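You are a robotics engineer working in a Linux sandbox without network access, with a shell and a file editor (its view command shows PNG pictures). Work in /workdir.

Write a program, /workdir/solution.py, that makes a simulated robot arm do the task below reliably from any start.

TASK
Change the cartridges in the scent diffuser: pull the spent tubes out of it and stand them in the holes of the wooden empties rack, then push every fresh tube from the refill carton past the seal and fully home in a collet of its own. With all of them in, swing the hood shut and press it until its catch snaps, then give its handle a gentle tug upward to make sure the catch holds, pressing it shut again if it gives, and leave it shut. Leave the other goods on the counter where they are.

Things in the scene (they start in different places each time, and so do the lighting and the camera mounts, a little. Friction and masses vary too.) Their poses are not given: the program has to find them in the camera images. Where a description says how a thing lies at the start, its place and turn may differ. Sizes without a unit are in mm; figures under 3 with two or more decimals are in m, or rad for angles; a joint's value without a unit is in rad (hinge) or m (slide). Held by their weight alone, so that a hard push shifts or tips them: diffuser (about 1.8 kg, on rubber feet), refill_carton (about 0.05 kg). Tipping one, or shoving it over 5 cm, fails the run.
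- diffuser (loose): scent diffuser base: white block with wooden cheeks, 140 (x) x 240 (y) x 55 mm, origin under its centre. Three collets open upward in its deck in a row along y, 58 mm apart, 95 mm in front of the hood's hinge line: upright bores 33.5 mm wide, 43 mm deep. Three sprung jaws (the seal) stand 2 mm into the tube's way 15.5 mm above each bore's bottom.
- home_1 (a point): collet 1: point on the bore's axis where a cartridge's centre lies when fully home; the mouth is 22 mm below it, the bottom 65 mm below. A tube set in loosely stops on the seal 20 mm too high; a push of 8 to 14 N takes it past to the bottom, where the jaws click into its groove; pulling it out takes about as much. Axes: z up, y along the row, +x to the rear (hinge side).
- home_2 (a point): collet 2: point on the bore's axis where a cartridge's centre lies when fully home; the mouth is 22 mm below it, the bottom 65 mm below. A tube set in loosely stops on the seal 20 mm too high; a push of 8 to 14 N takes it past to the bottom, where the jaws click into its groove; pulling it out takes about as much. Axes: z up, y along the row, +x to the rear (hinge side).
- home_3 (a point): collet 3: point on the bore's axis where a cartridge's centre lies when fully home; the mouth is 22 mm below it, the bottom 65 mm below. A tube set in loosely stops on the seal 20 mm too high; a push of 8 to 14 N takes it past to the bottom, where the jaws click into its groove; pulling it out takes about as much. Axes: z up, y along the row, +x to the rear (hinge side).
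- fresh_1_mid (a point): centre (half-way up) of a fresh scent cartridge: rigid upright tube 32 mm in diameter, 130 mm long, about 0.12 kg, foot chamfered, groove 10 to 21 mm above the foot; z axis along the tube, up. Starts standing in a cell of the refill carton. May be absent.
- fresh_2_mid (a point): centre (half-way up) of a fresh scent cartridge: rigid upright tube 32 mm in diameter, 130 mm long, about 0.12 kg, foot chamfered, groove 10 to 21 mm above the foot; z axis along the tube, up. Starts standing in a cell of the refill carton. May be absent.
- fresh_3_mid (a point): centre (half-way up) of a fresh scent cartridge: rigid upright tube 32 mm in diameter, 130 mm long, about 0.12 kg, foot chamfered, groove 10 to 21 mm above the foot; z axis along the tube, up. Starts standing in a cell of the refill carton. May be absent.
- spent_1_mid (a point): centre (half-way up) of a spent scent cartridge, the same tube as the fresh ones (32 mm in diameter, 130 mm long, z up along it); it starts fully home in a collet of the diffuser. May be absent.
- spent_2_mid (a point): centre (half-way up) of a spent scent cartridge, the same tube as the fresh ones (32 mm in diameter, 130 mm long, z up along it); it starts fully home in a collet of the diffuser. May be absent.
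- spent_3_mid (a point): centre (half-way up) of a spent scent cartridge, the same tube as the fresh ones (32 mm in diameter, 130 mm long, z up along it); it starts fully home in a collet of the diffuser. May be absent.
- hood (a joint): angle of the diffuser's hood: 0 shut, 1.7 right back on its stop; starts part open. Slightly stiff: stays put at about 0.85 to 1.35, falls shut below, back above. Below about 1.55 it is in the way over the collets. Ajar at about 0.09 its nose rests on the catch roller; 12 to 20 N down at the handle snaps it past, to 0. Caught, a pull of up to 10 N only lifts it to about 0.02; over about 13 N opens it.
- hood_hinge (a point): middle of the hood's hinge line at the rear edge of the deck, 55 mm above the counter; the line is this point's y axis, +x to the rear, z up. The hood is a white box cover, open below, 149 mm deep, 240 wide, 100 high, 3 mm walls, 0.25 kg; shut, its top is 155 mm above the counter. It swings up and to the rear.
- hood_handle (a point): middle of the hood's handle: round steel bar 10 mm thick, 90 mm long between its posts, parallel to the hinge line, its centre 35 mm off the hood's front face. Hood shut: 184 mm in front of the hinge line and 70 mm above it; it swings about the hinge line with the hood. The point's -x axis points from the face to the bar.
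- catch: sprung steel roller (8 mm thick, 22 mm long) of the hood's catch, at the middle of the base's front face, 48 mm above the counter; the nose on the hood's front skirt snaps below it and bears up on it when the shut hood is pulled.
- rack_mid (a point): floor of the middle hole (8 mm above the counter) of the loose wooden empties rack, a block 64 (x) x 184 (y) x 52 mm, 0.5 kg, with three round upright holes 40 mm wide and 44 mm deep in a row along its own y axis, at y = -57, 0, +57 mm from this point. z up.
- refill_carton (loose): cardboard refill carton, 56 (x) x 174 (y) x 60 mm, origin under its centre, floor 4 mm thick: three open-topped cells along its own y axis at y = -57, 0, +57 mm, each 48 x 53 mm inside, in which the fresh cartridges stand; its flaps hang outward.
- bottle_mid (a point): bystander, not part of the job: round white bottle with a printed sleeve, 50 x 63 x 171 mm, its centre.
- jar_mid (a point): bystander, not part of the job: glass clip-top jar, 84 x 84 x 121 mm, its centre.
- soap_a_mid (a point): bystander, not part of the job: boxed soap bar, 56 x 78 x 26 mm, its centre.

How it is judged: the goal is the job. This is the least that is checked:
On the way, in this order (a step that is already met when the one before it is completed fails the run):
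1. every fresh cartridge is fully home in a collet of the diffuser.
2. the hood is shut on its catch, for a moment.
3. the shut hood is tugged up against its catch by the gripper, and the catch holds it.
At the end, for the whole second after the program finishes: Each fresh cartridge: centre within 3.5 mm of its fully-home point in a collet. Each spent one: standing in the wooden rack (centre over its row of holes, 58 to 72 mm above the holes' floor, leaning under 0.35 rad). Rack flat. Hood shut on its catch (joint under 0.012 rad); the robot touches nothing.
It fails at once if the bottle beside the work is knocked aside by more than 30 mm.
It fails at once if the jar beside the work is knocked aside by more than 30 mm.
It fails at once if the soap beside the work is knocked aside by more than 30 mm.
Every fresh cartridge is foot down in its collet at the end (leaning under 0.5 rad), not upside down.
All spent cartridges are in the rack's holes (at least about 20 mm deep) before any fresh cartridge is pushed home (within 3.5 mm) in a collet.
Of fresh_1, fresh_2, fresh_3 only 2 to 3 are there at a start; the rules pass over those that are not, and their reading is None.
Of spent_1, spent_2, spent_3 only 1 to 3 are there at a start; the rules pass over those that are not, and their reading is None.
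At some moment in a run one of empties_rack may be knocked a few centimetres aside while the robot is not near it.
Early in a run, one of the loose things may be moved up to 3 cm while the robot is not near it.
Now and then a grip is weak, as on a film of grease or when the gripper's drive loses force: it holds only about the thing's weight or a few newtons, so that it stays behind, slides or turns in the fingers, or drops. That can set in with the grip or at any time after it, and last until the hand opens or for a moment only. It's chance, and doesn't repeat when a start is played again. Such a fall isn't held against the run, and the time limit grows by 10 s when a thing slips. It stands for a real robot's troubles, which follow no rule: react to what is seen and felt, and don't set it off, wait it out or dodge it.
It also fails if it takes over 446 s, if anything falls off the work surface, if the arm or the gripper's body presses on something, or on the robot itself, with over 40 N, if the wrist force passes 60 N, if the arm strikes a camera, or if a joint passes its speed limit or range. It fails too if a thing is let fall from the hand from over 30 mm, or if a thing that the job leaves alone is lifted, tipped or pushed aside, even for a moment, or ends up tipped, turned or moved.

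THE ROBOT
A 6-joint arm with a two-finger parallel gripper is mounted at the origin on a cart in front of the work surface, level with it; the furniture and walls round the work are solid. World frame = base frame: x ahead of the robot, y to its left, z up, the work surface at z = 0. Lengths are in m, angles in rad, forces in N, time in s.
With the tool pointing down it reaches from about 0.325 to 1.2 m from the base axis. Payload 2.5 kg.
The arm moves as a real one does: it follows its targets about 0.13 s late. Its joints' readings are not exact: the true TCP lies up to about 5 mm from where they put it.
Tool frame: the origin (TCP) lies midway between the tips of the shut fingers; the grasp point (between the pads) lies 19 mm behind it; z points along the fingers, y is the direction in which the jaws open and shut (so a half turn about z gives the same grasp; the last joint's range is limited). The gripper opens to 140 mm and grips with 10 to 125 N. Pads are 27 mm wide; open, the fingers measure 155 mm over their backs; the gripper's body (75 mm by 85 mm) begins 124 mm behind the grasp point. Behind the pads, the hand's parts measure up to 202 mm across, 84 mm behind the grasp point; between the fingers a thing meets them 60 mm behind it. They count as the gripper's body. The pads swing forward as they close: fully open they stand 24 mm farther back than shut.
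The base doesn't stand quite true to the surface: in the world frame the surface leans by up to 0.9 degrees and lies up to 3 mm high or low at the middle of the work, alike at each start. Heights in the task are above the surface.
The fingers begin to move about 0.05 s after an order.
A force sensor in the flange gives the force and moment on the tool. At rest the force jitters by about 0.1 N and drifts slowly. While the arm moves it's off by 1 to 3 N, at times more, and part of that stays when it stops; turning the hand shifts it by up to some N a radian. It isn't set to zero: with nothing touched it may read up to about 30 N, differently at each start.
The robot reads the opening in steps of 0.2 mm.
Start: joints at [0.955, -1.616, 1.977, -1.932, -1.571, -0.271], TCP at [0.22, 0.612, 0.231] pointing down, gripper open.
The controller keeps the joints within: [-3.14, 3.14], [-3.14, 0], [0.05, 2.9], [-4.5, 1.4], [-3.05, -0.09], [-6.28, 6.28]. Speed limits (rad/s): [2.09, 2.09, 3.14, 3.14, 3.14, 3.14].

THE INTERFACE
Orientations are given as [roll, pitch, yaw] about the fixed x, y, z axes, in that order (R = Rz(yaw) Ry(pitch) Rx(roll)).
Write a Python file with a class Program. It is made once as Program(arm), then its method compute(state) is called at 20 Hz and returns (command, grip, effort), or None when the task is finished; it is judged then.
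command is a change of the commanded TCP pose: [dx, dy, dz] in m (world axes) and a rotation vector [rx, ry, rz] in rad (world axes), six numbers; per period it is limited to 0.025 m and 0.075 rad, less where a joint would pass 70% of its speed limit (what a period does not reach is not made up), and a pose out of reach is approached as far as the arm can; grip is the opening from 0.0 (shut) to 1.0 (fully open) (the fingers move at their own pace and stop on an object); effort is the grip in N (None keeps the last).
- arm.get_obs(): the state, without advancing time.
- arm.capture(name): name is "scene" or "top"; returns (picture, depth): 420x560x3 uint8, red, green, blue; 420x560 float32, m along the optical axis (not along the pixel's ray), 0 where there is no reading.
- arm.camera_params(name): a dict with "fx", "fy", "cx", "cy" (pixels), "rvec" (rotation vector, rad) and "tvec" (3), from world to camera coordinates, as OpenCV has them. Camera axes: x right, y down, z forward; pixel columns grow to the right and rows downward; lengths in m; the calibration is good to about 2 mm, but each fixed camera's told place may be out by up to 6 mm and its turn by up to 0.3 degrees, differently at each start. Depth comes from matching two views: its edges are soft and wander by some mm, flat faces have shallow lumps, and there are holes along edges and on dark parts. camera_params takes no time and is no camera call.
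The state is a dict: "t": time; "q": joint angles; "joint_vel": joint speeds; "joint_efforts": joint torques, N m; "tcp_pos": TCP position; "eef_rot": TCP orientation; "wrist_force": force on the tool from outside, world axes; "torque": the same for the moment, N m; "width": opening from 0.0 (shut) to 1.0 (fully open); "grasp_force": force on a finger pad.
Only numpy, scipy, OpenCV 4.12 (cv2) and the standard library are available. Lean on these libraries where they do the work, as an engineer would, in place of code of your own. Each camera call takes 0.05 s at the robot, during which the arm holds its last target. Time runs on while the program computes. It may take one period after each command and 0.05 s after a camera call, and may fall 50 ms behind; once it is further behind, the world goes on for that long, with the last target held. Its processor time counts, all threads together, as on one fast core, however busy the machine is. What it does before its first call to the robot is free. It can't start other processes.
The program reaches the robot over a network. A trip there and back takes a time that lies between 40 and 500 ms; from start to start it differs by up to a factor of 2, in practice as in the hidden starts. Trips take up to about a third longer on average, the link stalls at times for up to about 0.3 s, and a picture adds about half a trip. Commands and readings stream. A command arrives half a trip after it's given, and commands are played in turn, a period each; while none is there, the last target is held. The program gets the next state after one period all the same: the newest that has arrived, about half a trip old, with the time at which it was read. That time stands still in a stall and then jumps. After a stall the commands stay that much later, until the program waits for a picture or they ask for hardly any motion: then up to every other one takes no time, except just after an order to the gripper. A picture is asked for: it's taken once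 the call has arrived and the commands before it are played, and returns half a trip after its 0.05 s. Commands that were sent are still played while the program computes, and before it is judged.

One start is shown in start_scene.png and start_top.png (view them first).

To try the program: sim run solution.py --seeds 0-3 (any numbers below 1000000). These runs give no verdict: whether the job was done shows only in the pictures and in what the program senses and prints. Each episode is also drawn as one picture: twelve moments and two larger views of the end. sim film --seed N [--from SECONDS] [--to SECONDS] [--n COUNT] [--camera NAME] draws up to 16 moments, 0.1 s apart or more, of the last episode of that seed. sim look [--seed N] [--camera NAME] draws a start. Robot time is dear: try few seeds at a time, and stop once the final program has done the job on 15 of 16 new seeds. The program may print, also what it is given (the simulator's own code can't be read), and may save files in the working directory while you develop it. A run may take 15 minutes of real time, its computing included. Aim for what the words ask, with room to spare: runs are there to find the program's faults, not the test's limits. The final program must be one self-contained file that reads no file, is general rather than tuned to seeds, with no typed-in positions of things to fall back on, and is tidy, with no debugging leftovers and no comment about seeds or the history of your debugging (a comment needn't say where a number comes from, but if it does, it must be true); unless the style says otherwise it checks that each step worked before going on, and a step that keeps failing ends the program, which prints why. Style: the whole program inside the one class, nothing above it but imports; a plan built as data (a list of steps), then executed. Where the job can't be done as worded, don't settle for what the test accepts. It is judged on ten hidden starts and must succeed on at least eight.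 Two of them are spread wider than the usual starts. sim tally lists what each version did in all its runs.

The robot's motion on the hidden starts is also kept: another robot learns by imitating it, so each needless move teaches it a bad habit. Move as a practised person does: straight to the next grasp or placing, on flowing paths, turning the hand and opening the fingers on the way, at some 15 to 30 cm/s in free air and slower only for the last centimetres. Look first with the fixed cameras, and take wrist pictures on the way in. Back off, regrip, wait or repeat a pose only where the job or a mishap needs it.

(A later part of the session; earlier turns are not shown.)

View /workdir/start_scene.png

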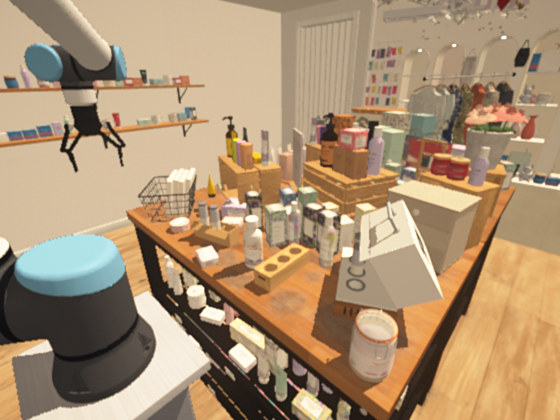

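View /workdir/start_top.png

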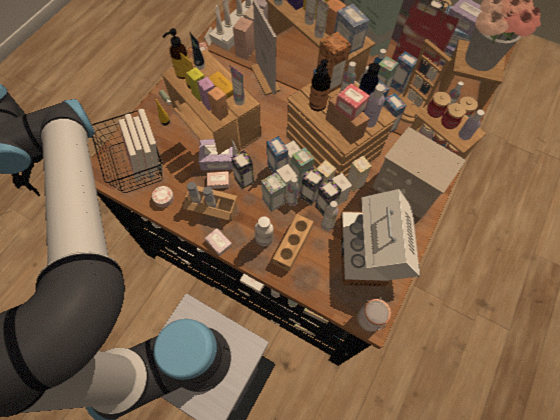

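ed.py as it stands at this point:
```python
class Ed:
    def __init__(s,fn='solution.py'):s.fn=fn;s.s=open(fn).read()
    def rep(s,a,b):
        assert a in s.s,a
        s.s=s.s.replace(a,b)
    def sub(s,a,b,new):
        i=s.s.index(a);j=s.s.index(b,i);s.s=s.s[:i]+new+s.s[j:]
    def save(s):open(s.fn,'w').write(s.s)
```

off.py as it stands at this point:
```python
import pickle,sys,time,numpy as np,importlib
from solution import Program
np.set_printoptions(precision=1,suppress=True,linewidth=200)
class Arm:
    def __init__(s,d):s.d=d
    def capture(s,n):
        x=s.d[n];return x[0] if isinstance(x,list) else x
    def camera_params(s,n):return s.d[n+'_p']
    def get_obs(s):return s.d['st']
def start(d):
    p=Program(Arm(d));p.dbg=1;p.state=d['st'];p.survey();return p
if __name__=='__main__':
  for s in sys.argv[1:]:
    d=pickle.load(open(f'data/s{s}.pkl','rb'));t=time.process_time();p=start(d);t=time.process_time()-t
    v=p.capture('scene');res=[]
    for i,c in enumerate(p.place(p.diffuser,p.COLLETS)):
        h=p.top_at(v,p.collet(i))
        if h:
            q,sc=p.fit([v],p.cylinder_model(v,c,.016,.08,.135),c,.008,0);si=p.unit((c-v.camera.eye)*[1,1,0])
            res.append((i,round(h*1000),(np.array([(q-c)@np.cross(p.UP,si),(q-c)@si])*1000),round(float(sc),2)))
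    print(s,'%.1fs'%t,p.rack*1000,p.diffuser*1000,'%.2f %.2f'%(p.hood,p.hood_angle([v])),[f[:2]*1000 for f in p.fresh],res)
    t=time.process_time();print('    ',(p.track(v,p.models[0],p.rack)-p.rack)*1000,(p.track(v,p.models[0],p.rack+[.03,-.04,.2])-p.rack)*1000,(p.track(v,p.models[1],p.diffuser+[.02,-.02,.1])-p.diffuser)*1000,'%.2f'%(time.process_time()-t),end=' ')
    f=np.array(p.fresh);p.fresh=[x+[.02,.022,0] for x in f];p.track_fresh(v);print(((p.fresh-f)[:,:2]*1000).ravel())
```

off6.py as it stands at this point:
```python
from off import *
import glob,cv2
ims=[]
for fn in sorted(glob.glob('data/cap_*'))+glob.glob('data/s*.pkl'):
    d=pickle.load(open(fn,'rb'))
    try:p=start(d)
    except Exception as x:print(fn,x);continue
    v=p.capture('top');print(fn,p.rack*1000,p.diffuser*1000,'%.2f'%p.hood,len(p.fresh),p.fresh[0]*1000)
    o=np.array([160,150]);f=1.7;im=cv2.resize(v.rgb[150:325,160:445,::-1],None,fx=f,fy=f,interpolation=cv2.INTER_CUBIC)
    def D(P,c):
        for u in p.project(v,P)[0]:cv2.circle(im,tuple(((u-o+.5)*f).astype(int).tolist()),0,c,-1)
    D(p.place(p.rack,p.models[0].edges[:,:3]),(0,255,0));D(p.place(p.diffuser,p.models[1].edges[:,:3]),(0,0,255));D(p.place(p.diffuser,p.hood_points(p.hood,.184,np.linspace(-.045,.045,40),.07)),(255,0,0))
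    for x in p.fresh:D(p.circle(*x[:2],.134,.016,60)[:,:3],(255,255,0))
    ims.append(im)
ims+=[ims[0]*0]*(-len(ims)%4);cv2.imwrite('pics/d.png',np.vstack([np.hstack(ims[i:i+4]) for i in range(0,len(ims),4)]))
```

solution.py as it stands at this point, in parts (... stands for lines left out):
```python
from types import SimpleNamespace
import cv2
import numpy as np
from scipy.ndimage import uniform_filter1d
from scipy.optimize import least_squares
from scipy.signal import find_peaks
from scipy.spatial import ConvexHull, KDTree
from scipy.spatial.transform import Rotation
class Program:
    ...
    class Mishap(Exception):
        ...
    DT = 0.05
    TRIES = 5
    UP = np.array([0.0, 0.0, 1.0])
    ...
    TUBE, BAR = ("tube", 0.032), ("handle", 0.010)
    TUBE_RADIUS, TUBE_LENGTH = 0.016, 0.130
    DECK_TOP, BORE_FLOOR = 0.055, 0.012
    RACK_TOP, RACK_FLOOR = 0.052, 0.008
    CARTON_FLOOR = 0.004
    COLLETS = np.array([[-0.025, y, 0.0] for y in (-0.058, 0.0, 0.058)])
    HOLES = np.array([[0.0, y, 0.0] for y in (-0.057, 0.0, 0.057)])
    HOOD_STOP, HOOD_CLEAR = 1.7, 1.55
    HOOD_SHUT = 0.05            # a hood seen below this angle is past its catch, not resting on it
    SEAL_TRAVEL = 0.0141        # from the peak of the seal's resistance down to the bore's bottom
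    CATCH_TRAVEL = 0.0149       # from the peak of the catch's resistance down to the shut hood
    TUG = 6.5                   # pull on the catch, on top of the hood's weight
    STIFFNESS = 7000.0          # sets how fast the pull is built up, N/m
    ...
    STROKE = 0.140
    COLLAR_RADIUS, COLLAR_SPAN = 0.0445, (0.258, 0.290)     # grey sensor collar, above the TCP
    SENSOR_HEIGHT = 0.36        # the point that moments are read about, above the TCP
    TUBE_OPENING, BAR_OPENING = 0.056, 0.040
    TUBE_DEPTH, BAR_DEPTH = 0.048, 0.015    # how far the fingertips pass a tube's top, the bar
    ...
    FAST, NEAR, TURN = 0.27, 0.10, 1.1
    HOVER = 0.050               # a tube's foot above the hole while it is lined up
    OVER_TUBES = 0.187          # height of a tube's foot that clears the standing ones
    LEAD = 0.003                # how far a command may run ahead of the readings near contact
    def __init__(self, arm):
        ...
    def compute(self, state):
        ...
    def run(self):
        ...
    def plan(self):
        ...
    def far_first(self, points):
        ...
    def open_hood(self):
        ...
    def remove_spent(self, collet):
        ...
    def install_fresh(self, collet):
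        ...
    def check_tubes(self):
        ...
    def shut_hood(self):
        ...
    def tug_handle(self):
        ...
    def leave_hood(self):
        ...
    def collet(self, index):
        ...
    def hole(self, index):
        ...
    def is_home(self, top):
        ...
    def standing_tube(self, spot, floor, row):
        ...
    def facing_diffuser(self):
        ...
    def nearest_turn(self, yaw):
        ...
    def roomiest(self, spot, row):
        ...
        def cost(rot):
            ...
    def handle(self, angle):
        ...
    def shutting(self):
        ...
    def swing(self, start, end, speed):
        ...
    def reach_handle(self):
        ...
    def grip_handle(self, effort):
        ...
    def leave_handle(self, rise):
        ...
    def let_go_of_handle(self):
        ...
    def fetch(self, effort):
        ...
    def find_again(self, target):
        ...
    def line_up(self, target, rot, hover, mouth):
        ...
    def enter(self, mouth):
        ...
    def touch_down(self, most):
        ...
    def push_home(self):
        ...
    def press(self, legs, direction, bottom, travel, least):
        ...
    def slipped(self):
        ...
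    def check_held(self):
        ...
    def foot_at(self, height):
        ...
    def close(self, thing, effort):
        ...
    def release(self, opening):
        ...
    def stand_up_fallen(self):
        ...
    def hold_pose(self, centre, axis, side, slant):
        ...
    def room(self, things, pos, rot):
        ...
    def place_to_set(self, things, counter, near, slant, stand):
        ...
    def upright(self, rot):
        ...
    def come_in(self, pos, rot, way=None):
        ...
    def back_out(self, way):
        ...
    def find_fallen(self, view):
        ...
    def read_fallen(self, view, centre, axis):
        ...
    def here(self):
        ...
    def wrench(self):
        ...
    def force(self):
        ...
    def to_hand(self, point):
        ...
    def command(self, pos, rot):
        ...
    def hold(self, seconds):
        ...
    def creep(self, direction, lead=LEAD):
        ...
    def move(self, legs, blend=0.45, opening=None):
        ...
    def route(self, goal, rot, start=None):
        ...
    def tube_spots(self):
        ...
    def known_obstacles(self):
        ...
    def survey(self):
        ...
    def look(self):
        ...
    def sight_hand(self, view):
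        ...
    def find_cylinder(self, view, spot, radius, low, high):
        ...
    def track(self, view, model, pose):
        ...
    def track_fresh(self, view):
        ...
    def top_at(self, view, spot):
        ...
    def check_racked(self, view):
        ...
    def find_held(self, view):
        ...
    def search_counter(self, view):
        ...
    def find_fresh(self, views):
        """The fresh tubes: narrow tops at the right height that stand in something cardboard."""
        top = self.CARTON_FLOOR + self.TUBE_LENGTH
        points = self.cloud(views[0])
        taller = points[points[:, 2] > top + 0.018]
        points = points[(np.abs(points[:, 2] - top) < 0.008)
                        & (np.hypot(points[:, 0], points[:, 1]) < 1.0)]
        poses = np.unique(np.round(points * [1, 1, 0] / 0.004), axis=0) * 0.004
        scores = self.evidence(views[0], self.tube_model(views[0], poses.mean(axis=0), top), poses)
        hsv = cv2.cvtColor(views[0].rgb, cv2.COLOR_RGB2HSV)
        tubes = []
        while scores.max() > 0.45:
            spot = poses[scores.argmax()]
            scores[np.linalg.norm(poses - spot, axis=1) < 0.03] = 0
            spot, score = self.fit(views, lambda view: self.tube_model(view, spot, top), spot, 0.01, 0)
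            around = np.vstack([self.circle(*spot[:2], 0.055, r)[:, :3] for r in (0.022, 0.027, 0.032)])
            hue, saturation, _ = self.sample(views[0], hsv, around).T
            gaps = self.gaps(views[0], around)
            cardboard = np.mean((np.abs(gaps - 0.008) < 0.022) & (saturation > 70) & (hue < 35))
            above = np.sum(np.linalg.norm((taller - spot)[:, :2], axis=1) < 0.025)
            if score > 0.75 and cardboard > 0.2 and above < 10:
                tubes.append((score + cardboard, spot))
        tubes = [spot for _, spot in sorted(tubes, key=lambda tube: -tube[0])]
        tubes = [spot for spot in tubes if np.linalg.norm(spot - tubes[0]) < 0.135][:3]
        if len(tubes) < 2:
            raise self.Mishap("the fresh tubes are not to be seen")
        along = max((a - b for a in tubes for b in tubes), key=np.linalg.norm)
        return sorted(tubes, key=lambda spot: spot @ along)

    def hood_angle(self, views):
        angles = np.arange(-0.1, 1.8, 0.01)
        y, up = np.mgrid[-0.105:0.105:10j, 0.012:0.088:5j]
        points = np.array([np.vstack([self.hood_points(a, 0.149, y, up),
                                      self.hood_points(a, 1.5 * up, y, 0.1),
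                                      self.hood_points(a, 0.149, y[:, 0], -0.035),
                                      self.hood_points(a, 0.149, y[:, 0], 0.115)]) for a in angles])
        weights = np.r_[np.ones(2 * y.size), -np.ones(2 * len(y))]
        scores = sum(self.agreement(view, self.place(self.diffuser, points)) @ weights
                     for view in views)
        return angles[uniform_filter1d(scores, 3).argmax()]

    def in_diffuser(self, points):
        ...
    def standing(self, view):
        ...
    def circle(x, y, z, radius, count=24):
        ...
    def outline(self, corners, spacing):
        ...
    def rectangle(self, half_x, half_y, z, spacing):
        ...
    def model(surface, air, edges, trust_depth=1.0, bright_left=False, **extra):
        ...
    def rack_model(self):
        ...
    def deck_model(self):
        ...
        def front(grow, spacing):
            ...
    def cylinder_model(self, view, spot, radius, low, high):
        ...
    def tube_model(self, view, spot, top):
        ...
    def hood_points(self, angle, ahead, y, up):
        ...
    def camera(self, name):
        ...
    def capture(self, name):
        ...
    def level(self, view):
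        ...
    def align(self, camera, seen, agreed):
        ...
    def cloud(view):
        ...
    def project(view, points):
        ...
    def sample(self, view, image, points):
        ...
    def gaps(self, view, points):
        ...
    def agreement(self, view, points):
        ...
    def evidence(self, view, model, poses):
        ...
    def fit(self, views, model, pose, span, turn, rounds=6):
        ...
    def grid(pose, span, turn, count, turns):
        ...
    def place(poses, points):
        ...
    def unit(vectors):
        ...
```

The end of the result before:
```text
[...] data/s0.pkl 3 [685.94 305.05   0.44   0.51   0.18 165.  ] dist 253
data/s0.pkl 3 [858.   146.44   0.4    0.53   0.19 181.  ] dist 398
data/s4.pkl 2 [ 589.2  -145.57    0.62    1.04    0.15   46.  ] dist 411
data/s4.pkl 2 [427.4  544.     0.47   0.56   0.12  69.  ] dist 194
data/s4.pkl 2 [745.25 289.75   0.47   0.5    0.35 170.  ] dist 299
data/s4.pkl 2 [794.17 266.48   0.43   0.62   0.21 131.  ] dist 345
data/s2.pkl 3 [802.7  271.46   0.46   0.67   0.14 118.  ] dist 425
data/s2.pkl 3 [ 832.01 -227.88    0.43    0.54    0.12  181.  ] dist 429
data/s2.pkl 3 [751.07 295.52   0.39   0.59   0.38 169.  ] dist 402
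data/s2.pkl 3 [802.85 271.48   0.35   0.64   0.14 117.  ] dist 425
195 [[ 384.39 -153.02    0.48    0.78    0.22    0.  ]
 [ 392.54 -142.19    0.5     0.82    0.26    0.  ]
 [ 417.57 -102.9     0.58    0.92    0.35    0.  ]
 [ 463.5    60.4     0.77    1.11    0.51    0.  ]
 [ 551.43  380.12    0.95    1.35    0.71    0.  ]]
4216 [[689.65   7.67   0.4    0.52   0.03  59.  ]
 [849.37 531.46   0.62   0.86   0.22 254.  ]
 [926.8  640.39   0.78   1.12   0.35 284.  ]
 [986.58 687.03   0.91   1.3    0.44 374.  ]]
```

```bash
cd /workdir && python3 - <<'E'
import pickle,numpy as np
np.set_printoptions(precision=2,suppress=True,linewidth=200)
o=pickle.load(open('/workdir/cand.pk','rb'));T=[];F=[]
for fn,(c,f,d) in o.items():
    if 's203' in fn: f=np.array([[456.5,248.6,0],[451.1,304.9,0]])
    D=np.linalg.norm(c[:,None,:2]-f[:,:2],axis=2).min(1)
    for x,k in zip(c,D):
        (T if k<5 else F).append((x[3]+x[4],*x,k,len(f),fn))
T.sort();F=[x for x in F if x[6]<10];F.sort(reverse=True)
for x in T[:10]:print(np.array(x[:-1]),x[-1])
print()
for x in F[:10]:print(np.array(x[:-1]),x[-1])
print()
for x in [x for x in F if x[5]>.12][:10]:print(np.array(x[:-1]),x[-1])
E
```

```text
[  1.12 458.58 350.88   0.65   0.78   0.35   0.     0.     3.  ] data/cap_74099.pkl
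[  1.13 465.25 166.44   0.72   0.84   0.29   0.     0.     2.  ] data/cap_7290.pkl
[  1.18 447.12 300.     0.73   0.82   0.36   0.     0.     3.  ] data/cap_74099.pkl
[  1.23 463.19 306.92   0.48   0.81   0.42   0.     0.     3.  ] data/cap_88245.pkl
[  1.28 451.11 304.92   0.34   0.86   0.42   0.     0.03   2.  ] data/s203.pkl
[  1.28 496.84 -41.47   0.55   0.88   0.4    0.     0.     3.  ] data/cap_13318.pkl
[  1.29 452.45 252.21   0.89   1.07   0.22   0.     0.     3.  ] data/s10.pkl
[  1.29 447.63 310.31   0.78   1.03   0.26   0.     0.     3.  ] data/s10.pkl
[  1.32 524.39 -89.68   0.62   0.97   0.35   0.     0.     3.  ] data/cap_15393.pkl
[  1.32 474.72  16.58   0.62   0.91   0.42   0.     0.     2.  ] data/cap_56375.pkl

[   1.3   479.87 -226.66    0.83    1.3     0.      0.    425.57    2.  ] data/cap_31901.pkl
[   1.28  551.91 -236.77    0.87    1.28    0.      0.    390.2     2.  ] data/cap_47083.pkl
[   1.25  418.65 -287.27    0.78    1.25    0.      0.    512.73    3.  ] data/cap_44834.pkl
[   1.23  449.44 -243.56    0.8     1.23    0.      0.    429.86    3.  ] data/cap_4349.pkl
[   1.23  478.27 -308.86    0.85    1.23    0.      0.    316.3     2.  ] data/cap_3731.pkl
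[   1.22  501.17 -202.52    0.76    1.22    0.      0.    425.87    3.  ] data/cap_44834.pkl
[   1.21  426.64 -280.      0.77    1.21    0.      0.    224.15    3.  ] data/cap_58715.pkl
[   1.21  568.3  -260.69    0.75    1.21    0.      0.    207.81    2.  ] data/cap_78273.pkl
[   1.21  496.44 -328.      0.75    1.21    0.      0.    463.58    3.  ] data/s0.pkl
[   1.19  512.85 -267.84    0.82    1.19    0.      0.    216.93    3.  ] data/cap_66304.pkl

[   0.82  796.94 -154.63    0.53    0.68    0.14    0.    356.05    2.  ] data/cap_23991.pkl
[   0.81  786.58 -169.81    0.55    0.67    0.14    0.    362.13    2.  ] data/cap_78273.pkl
[  0.79 621.61   7.63   0.66   0.65   0.14   9.   132.92   3.  ] data/cap_96095.pkl
[   0.79  793.02 -161.83    0.6     0.61    0.18    0.    521.48    2.  ] data/cap_1732.pkl
[   0.79  793.56 -152.      0.67    0.65    0.14    0.    346.35    3.  ] data/cap_49417.pkl
[   0.79  784.89 -162.39    0.61    0.62    0.17    0.    336.4     3.  ] data/cap_58037.pkl
[   0.76  791.61 -160.73    0.44    0.64    0.12    0.    492.24    3.  ] data/cap_78881.pkl
[   0.74  787.1  -161.55    0.66    0.52    0.22    0.    381.83    3.  ] data/cap_65995.pkl
[  0.74 586.14  90.57   0.55   0.61   0.12   0.   107.65   2.  ] data/cap_62167.pkl
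[   0.73  809.81 -162.29    0.29    0.6     0.12    0.    403.93    3.  ] data/cap_65995.pkl
```

```bash
cd /workdir && cp solution.py v_prev.py && cat > e13.py <<'E'
from ed import Ed
e=Ed()
e.sub("        points = self.cloud(views[0])\n        taller","        tubes = [spot for _, spot in sorted(tubes","""        points = self.cloud(views[0])
        taller = KDTree(points[points[:, 2] > top + 0.018, :2])
        spots = np.mgrid[0.3:0.9:0.006, -0.7:0.7:0.006, 0:1].reshape(3, -1).T
        spots = spots[self.cardboard(views[0], spots) > 0.16]
        spots = spots[taller.query_ball_point(spots[:, :2], 0.025, return_length=True) < 10]
        scores = sum(self.evidence(view, self.tube_model(view, spots.mean(axis=0), top), spots)
                     for view in views)
        tubes = []
        for _ in range(8):
            spot = spots[scores.argmax()]
            spot, score = self.fit(views, lambda view: self.tube_model(view, spot, top), spot, 0.01, 0)
            scores[np.linalg.norm(spots - spot, axis=1) < 0.03] = -2
            merit = (score - 0.4) * self.cardboard(views[0], spot)
            self.log.append((*spot[:2]*1000,score,merit*100))
            if merit > 0.085 and all(np.linalg.norm(spot - other) > 0.025 for _, other in tubes):
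                tubes.append((merit, spot))
""")
e.rep("    def hood_angle(self",'''    def cardboard(self, view, spots):
        """The share of a ring round each spot, at the carton's height, that looks like cardboard."""
        ring = np.vstack([self.circle(0, 0, 0.055, radius)[:, :3] for radius in (0.022, 0.027, 0.032)])
        around = self.place(spots, ring)
        brown = cv2.inRange(cv2.cvtColor(view.rgb, cv2.COLOR_RGB2HSV), (0, 71, 0), (34, 255, 255))
        at_height = np.abs(self.gaps(view, around) - 0.008) < 0.022
        return np.mean(at_height & (self.sample(view, brown, around) > 0), axis=-1)

    def hood_angle(self''')
e.fn='trial.py';e.save()
E
python3 e13.py; cat > off10.py <<'E'
from off import Arm
import pickle,numpy as np,time,sys,importlib
np.set_printoptions(precision=2,suppress=True,linewidth=200)
P=importlib.import_module(sys.argv[1]).Program
o=pickle.load(open('cand.pk','rb'));T=[];F=[];ts=[];E=[]
for fn,(c,f,_) in o.items():
    if 's203' in fn: f=np.array([[456.5,248.6,0],[451.1,304.9,0]])
    d=pickle.load(open(fn,'rb'));p=P(Arm(d));p.state=d['st'];p.log=[];t=time.process_time();p.survey();ts.append(time.process_time()-t)
    g=np.array(p.fresh)*1000
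    if len(g)!=len(f):print('COUNT',fn,g,f)
    E+=list(np.linalg.norm(g[:,None]-f,axis=2).min(1))
    for k,x in enumerate(p.log):
        D=np.linalg.norm(f[:,:2]-x[:2],axis=1).min();(T if D<8 else F).append((x[3],*x[:3],k,D))
print('time',np.percentile(ts,[50,100]),'diff',np.percentile(E,[50,95,100]))
if T:print(np.array(sorted(T)[:6]),max(x[4] for x in T));print(np.array(sorted(F)[::-1][:8]))
E
python3 off10.py trial;python3 off10.py v_prev 2>&1 | tail -1
```

```text
time [4.55 5.27] diff [0.34 2.81 5.5 ]
[[ 13.57 465.35 166.35   0.84   1.     0.13]
 [ 14.47 455.05 350.45   0.79   2.     3.56]
 [ 14.65 452.25 252.24   1.06   1.     0.2 ]
 [ 15.3  447.22 300.33   0.82   1.     0.35]
 [ 15.56 460.64 306.31   0.79   2.     2.62]
 [ 18.46 475.92  17.13   0.91   1.     1.32]] 2
[[  13.11  478.5    73.79    0.7     6.     12.6 ]
 [  12.91  503.47  263.38    0.79    4.     10.05]
 [  10.27  485.79   12.81    0.71    6.      9.46]
 [   5.35  351.91  608.21    0.63    2.    604.23]
 [   5.3   351.28  612.89    0.55    5.    563.06]
 [   4.81  352.5   605.5     0.58    3.    347.88]
 [   4.25  786.13 -164.63    0.68    2.    360.8 ]
 [   4.07  788.26 -154.93    0.69    2.    262.62]]
v_prev.Program.Mishap: the fresh tubes are not to be seen
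```

```bash
cd /workdir && cat > prof.py <<'E'
from off import Arm
import pickle,sys,importlib,cProfile,pstats,time
for m in sys.argv[1:]:
    P=importlib.import_module(m).Program
    d=pickle.load(open('data/s3.pkl','rb'));p=P(Arm(d));p.state=d['st'];p.log=[]
    t=time.process_time();cProfile.run('p.survey()','pr');print(m,time.process_time()-t);pstats.Stats('pr').sort_stats('cumtime').print_stats(14)
E
OMP_NUM_THREADS=1 OPENBLAS_NUM_THREADS=1 python3 prof.py v_prev trial | grep -v "^$" | cut -c1-130
```

```text
v_prev 2.7104432960000002
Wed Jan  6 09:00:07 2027    pr
         134772 function calls (134756 primitive calls) in 2.495 seconds
   Ordered by: cumulative time
   List reduced from 273 to 14 due to restriction <14>
   ncalls  tottime  percall  cumtime  percall filename:lineno(function)
        1    0.000    0.000    2.495    2.495 {built-in method builtins.exec}
        1    0.000    0.000    2.495    2.495 <string>:1(<module>)
        1    0.001    0.001    2.495    2.495 /workdir/v_prev.py:708(survey)
        1    0.009    0.009    1.485    1.485 /workdir/v_prev.py:848(search_counter)
      291    0.023    0.000    1.480    0.005 /workdir/v_prev.py:1079(evidence)
      293    0.068    0.000    1.202    0.004 /workdir/v_prev.py:1074(agreement)
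     1130    1.094    0.001    1.098    0.001 /workdir/v_prev.py:1055(project)
      364    0.049    0.000    1.067    0.003 /workdir/v_prev.py:1069(gaps)
       30    0.094    0.003    0.778    0.026 /workdir/v_prev.py:1082(fit)
      384    0.014    0.000    0.613    0.002 /workdir/v_prev.py:1061(sample)
        1    0.026    0.026    0.379    0.379 /workdir/v_prev.py:872(find_fresh)
      831    0.175    0.000    0.342    0.000 /workdir/v_prev.py:1114(place)
trial 2.469328191
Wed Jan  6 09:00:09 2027    pr
         87008 function calls in 2.238 seconds
   Ordered by: cumulative time
   List reduced from 245 to 14 due to restriction <14>
   ncalls  tottime  percall  cumtime  percall filename:lineno(function)
        1    0.000    0.000    2.238    2.238 {built-in method builtins.exec}
        1    0.000    0.000    2.238    2.238 <string>:1(<module>)
        1    0.001    0.001    2.238    2.238 /workdir/trial.py:708(survey)
        1    0.010    0.010    1.297    1.297 /workdir/trial.py:848(search_counter)
      148    0.028    0.000    1.236    0.008 /workdir/trial.py:1084(evidence)
      571    1.133    0.002    1.135    0.002 /workdir/trial.py:1060(project)
      186    0.058    0.000    1.067    0.006 /workdir/trial.py:1074(gaps)
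      150    0.063    0.000    1.066    0.007 /workdir/trial.py:1079(agreement)
       18    0.084    0.005    0.633    0.035 /workdir/trial.py:1087(fit)
      195    0.013    0.000    0.545    0.003 /workdir/trial.py:1066(sample)
        1    0.006    0.006    0.391    0.391 /workdir/trial.py:872(find_fresh)
      481    0.135    0.000    0.229    0.000 /workdir/trial.py:1119(place)
        9    0.004    0.000    0.225    0.025 /workdir/trial.py:898(cardboard)
        2    0.013    0.006    0.098    0.049 /workdir/trial.py:921(standing)
```

```bash
cd /workdir && cat > e14.py <<'E'
from ed import Ed
e=Ed('trial.py')
e.rep("            self.log.append((*spot[:2]*1000,score,merit*100))\n","")
e.rep("for _ in range(8):","for _ in range(5):")
e.rep("""        scores = sum(self.evidence(view, self.tube_model(view, spots.mean""","""        if not len(spots):
            raise self.Mishap("the carton is not to be seen")
        scores = sum(self.evidence(view, self.tube_model(view, spots.mean""")
e.fn='solution.py';e.save()
E
python3 e14.py; export OMP_NUM_THREADS=1 OPENBLAS_NUM_THREADS=1; python3 off10.py solution; python3 off6.py >/dev/null; python3 -c "
import cv2;im=cv2.imread('pics/d.png');print(im.shape);h=im.shape[0]//20*7
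for i in range(3):cv2.imwrite('pics/d%d.png'%i,im[i*h:(i+1)*h])"; sim run dev.py --seeds 200,203 | tail -70
```

```text
time [2.46 2.96] diff [0.34 2.81 5.5 ]
(5960, 1936, 3)
seed 200: ran (87.82 s, 1.93 s of it while the program computed)
  peaks (forces smoothed over 0.04 s; joint_speed as a share of its limit): {'wrist_N': 36.83, 'joint_speed': 0.36}
  printed:
    /workdir/data/run_2054.pkl
    6.8 look hood 1.17 hand [2.6 1.2] d [0. 0. 0.] r [-1.8 28.4  4. ] [None, 142, 140]
    11.4 look hood 1.70 hand [2.9 1. ] d [0. 0. 0.] r [0. 0. 0.] [None, 142, 140]
    18.5 look hood 1.69 hand [1.7 2.9] d [0. 0. 0.] r [0. 0. 0.] [None, None, 139]
       held [-0.4 -1.4] reach 82>82
       enter 2.3s peak 1.4 [0.1 0.6 0.2] moved [0. 0.]
    31.4 look hood 1.69 hand [4.6 2.4] d [0. 0. 0.] r [0. 0. 0.] [None, None, None]
       held [-0.4 -0.1] reach 82>82
       enter 2.4s peak 2.4 [ 0.3 -0.9  0.8] moved [0. 0.]
    42.8 look hood 1.70 hand [2.8 0.3] d [0. 0. 0.] r [0. 0. 0.] [None, None, 129]
       held [0.1 0.9] reach 82>82
       enter 2.4s peak 6.5 [-3.6  2.9  8.4] moved [0. 0.]
       press 2.3s peak 9.4 at 13.8, end -0.0 [-5.3  5.7  4.5]
    53.8 look hood 1.69 hand [3.1 0.2] d [0. 0. 0.] r [0. 0. 0.] [None, 137, None]
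       held [3.3 0.6] reach 82>82
       enter 2.4s peak 0.7 [ 0.1  0.2 -0. ] moved [0. 0.]
       press 2.3s peak 7.5 at 14.1, end 0.3 [-0.9  2.3  2.7]
    65.7 look hood 1.69 hand [2.7 0.9] d [0. 0. 0.] r [0. 0. 0.] [157, None, None]
       held [3.4 0.2] reach 82>82
       enter 2.2s peak 0.9 [0.1 0.  0.5] moved [0. 0.]
       press 2.4s peak 7.4 at 14.2, end 0.4 [-0.1 -0.1  1.9]
    73.8 look hood 1.69 hand [3.1 1.1] d [0. 0. 0.] r [0. 0. 0.] [143, 143, 140]
       press 2.6s peak 17.3 at 10.1, end -4.6 [-6.3  2.9 -1.6]
       tug 4.5s lag 0.55 [ 3.6 -0.3 -0.   0.7  0.9  0.7  1.   0.9  1.1  1.4  2.5  4.4  6.8  7.4  7.6] rise 5.3
    86.2 look hood -0.01 hand [2.6 1.6] d [0. 0. 0.] r [0. 0. 0.] [156, 155, 152]
    done: cartridges changed, hood shut, catch tested
seed 203: ran (76.15 s, 1.88 s of it while the program computed)
  peaks (forces smoothed over 0.04 s; joint_speed as a share of its limit): {'wrist_N': 16.05, 'joint_speed': 0.35}
  printed:
    /workdir/data/run_1750.pkl
    7.2 look hood 1.29 hand [-2.3 -2.3] d [0. 0. 0.] r [0. 0. 0.] [142, 141, None]
    11.0 look hood 1.68 hand [-2.9 -1.9] d [0. 0. 0.] r [0. 0. 0.] [141, 140, None]
    16.7 look hood 1.69 hand [-2.1 -0.9] d [0. 0. 0.] r [0. 0. 0.] [None, 141, None]
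       held [-0.3  1. ] reach 82>82
       enter 2.2s peak 1.0 [0.2 0.2 0.6] moved [0. 0.]
    27.5 look hood 1.69 hand [-2.1 -0.7] d [0. 0. 0.] r [ 21.   29.1 -13.4] [None, None, None]
       held [-1.2  0.8] reach 82>82
       enter 2.2s peak 1.3 [-0.5  0.2  1.3] moved [0. 0.]
    40.4 look hood 1.69 hand [-3.2 -1.2] d [0. 0. 0.] r [0. 0. 0.] [None, None, 142]
       held [1.6 0.9] reach 82>82
       enter 2.5s peak 1.0 [-0.6 -0.6  0.2] moved [0. 0.]
       press 2.2s peak 6.3 at 15.8, end 2.0 [-0.5 -1.6  1.3]
    54.7 look hood 1.69 hand [-2.9 -2.1] d [0. 0. 0.] r [0. 0. 0.] [None, 155, None]
       held [5.7 0.8] reach 82>82
       enter 2.2s peak 6.0 [-0.5 -2.5  0.4] moved [0. 0.]
       press 2.2s peak 6.1 at 15.3, end 1.6 [-1.8 -3.6  1.7]
    62.6 look hood 1.68 hand [-2.9 -2.6] d [0. 0. 0.] r [0. 0. 0.] [None, 141, 142]
       press 1.9s peak 15.3 at 15.2, end 0.4 [ 2.8 -3.1 -9.7]
       tug 4.8s lag 0.52 [ 7.5 -0.7  0.5  0.9  0.9  0.9  1.2  1.2  1.3  1.2  2.3  3.4  5.2  6.8  8.1  8.2] rise 4.7
    74.6 look hood -0.00 hand [-3.2 -1.1] d [0. 0. 0.] r [0. 0. 0.] [155, 155, 155]
    done: cartridges changed, hood shut, catch tested
seed 200 drawn, picture: /workdir/pics/film_112_200.png
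seed 203 drawn, picture: /workdir/pics/film_112_203.png
2 run
```

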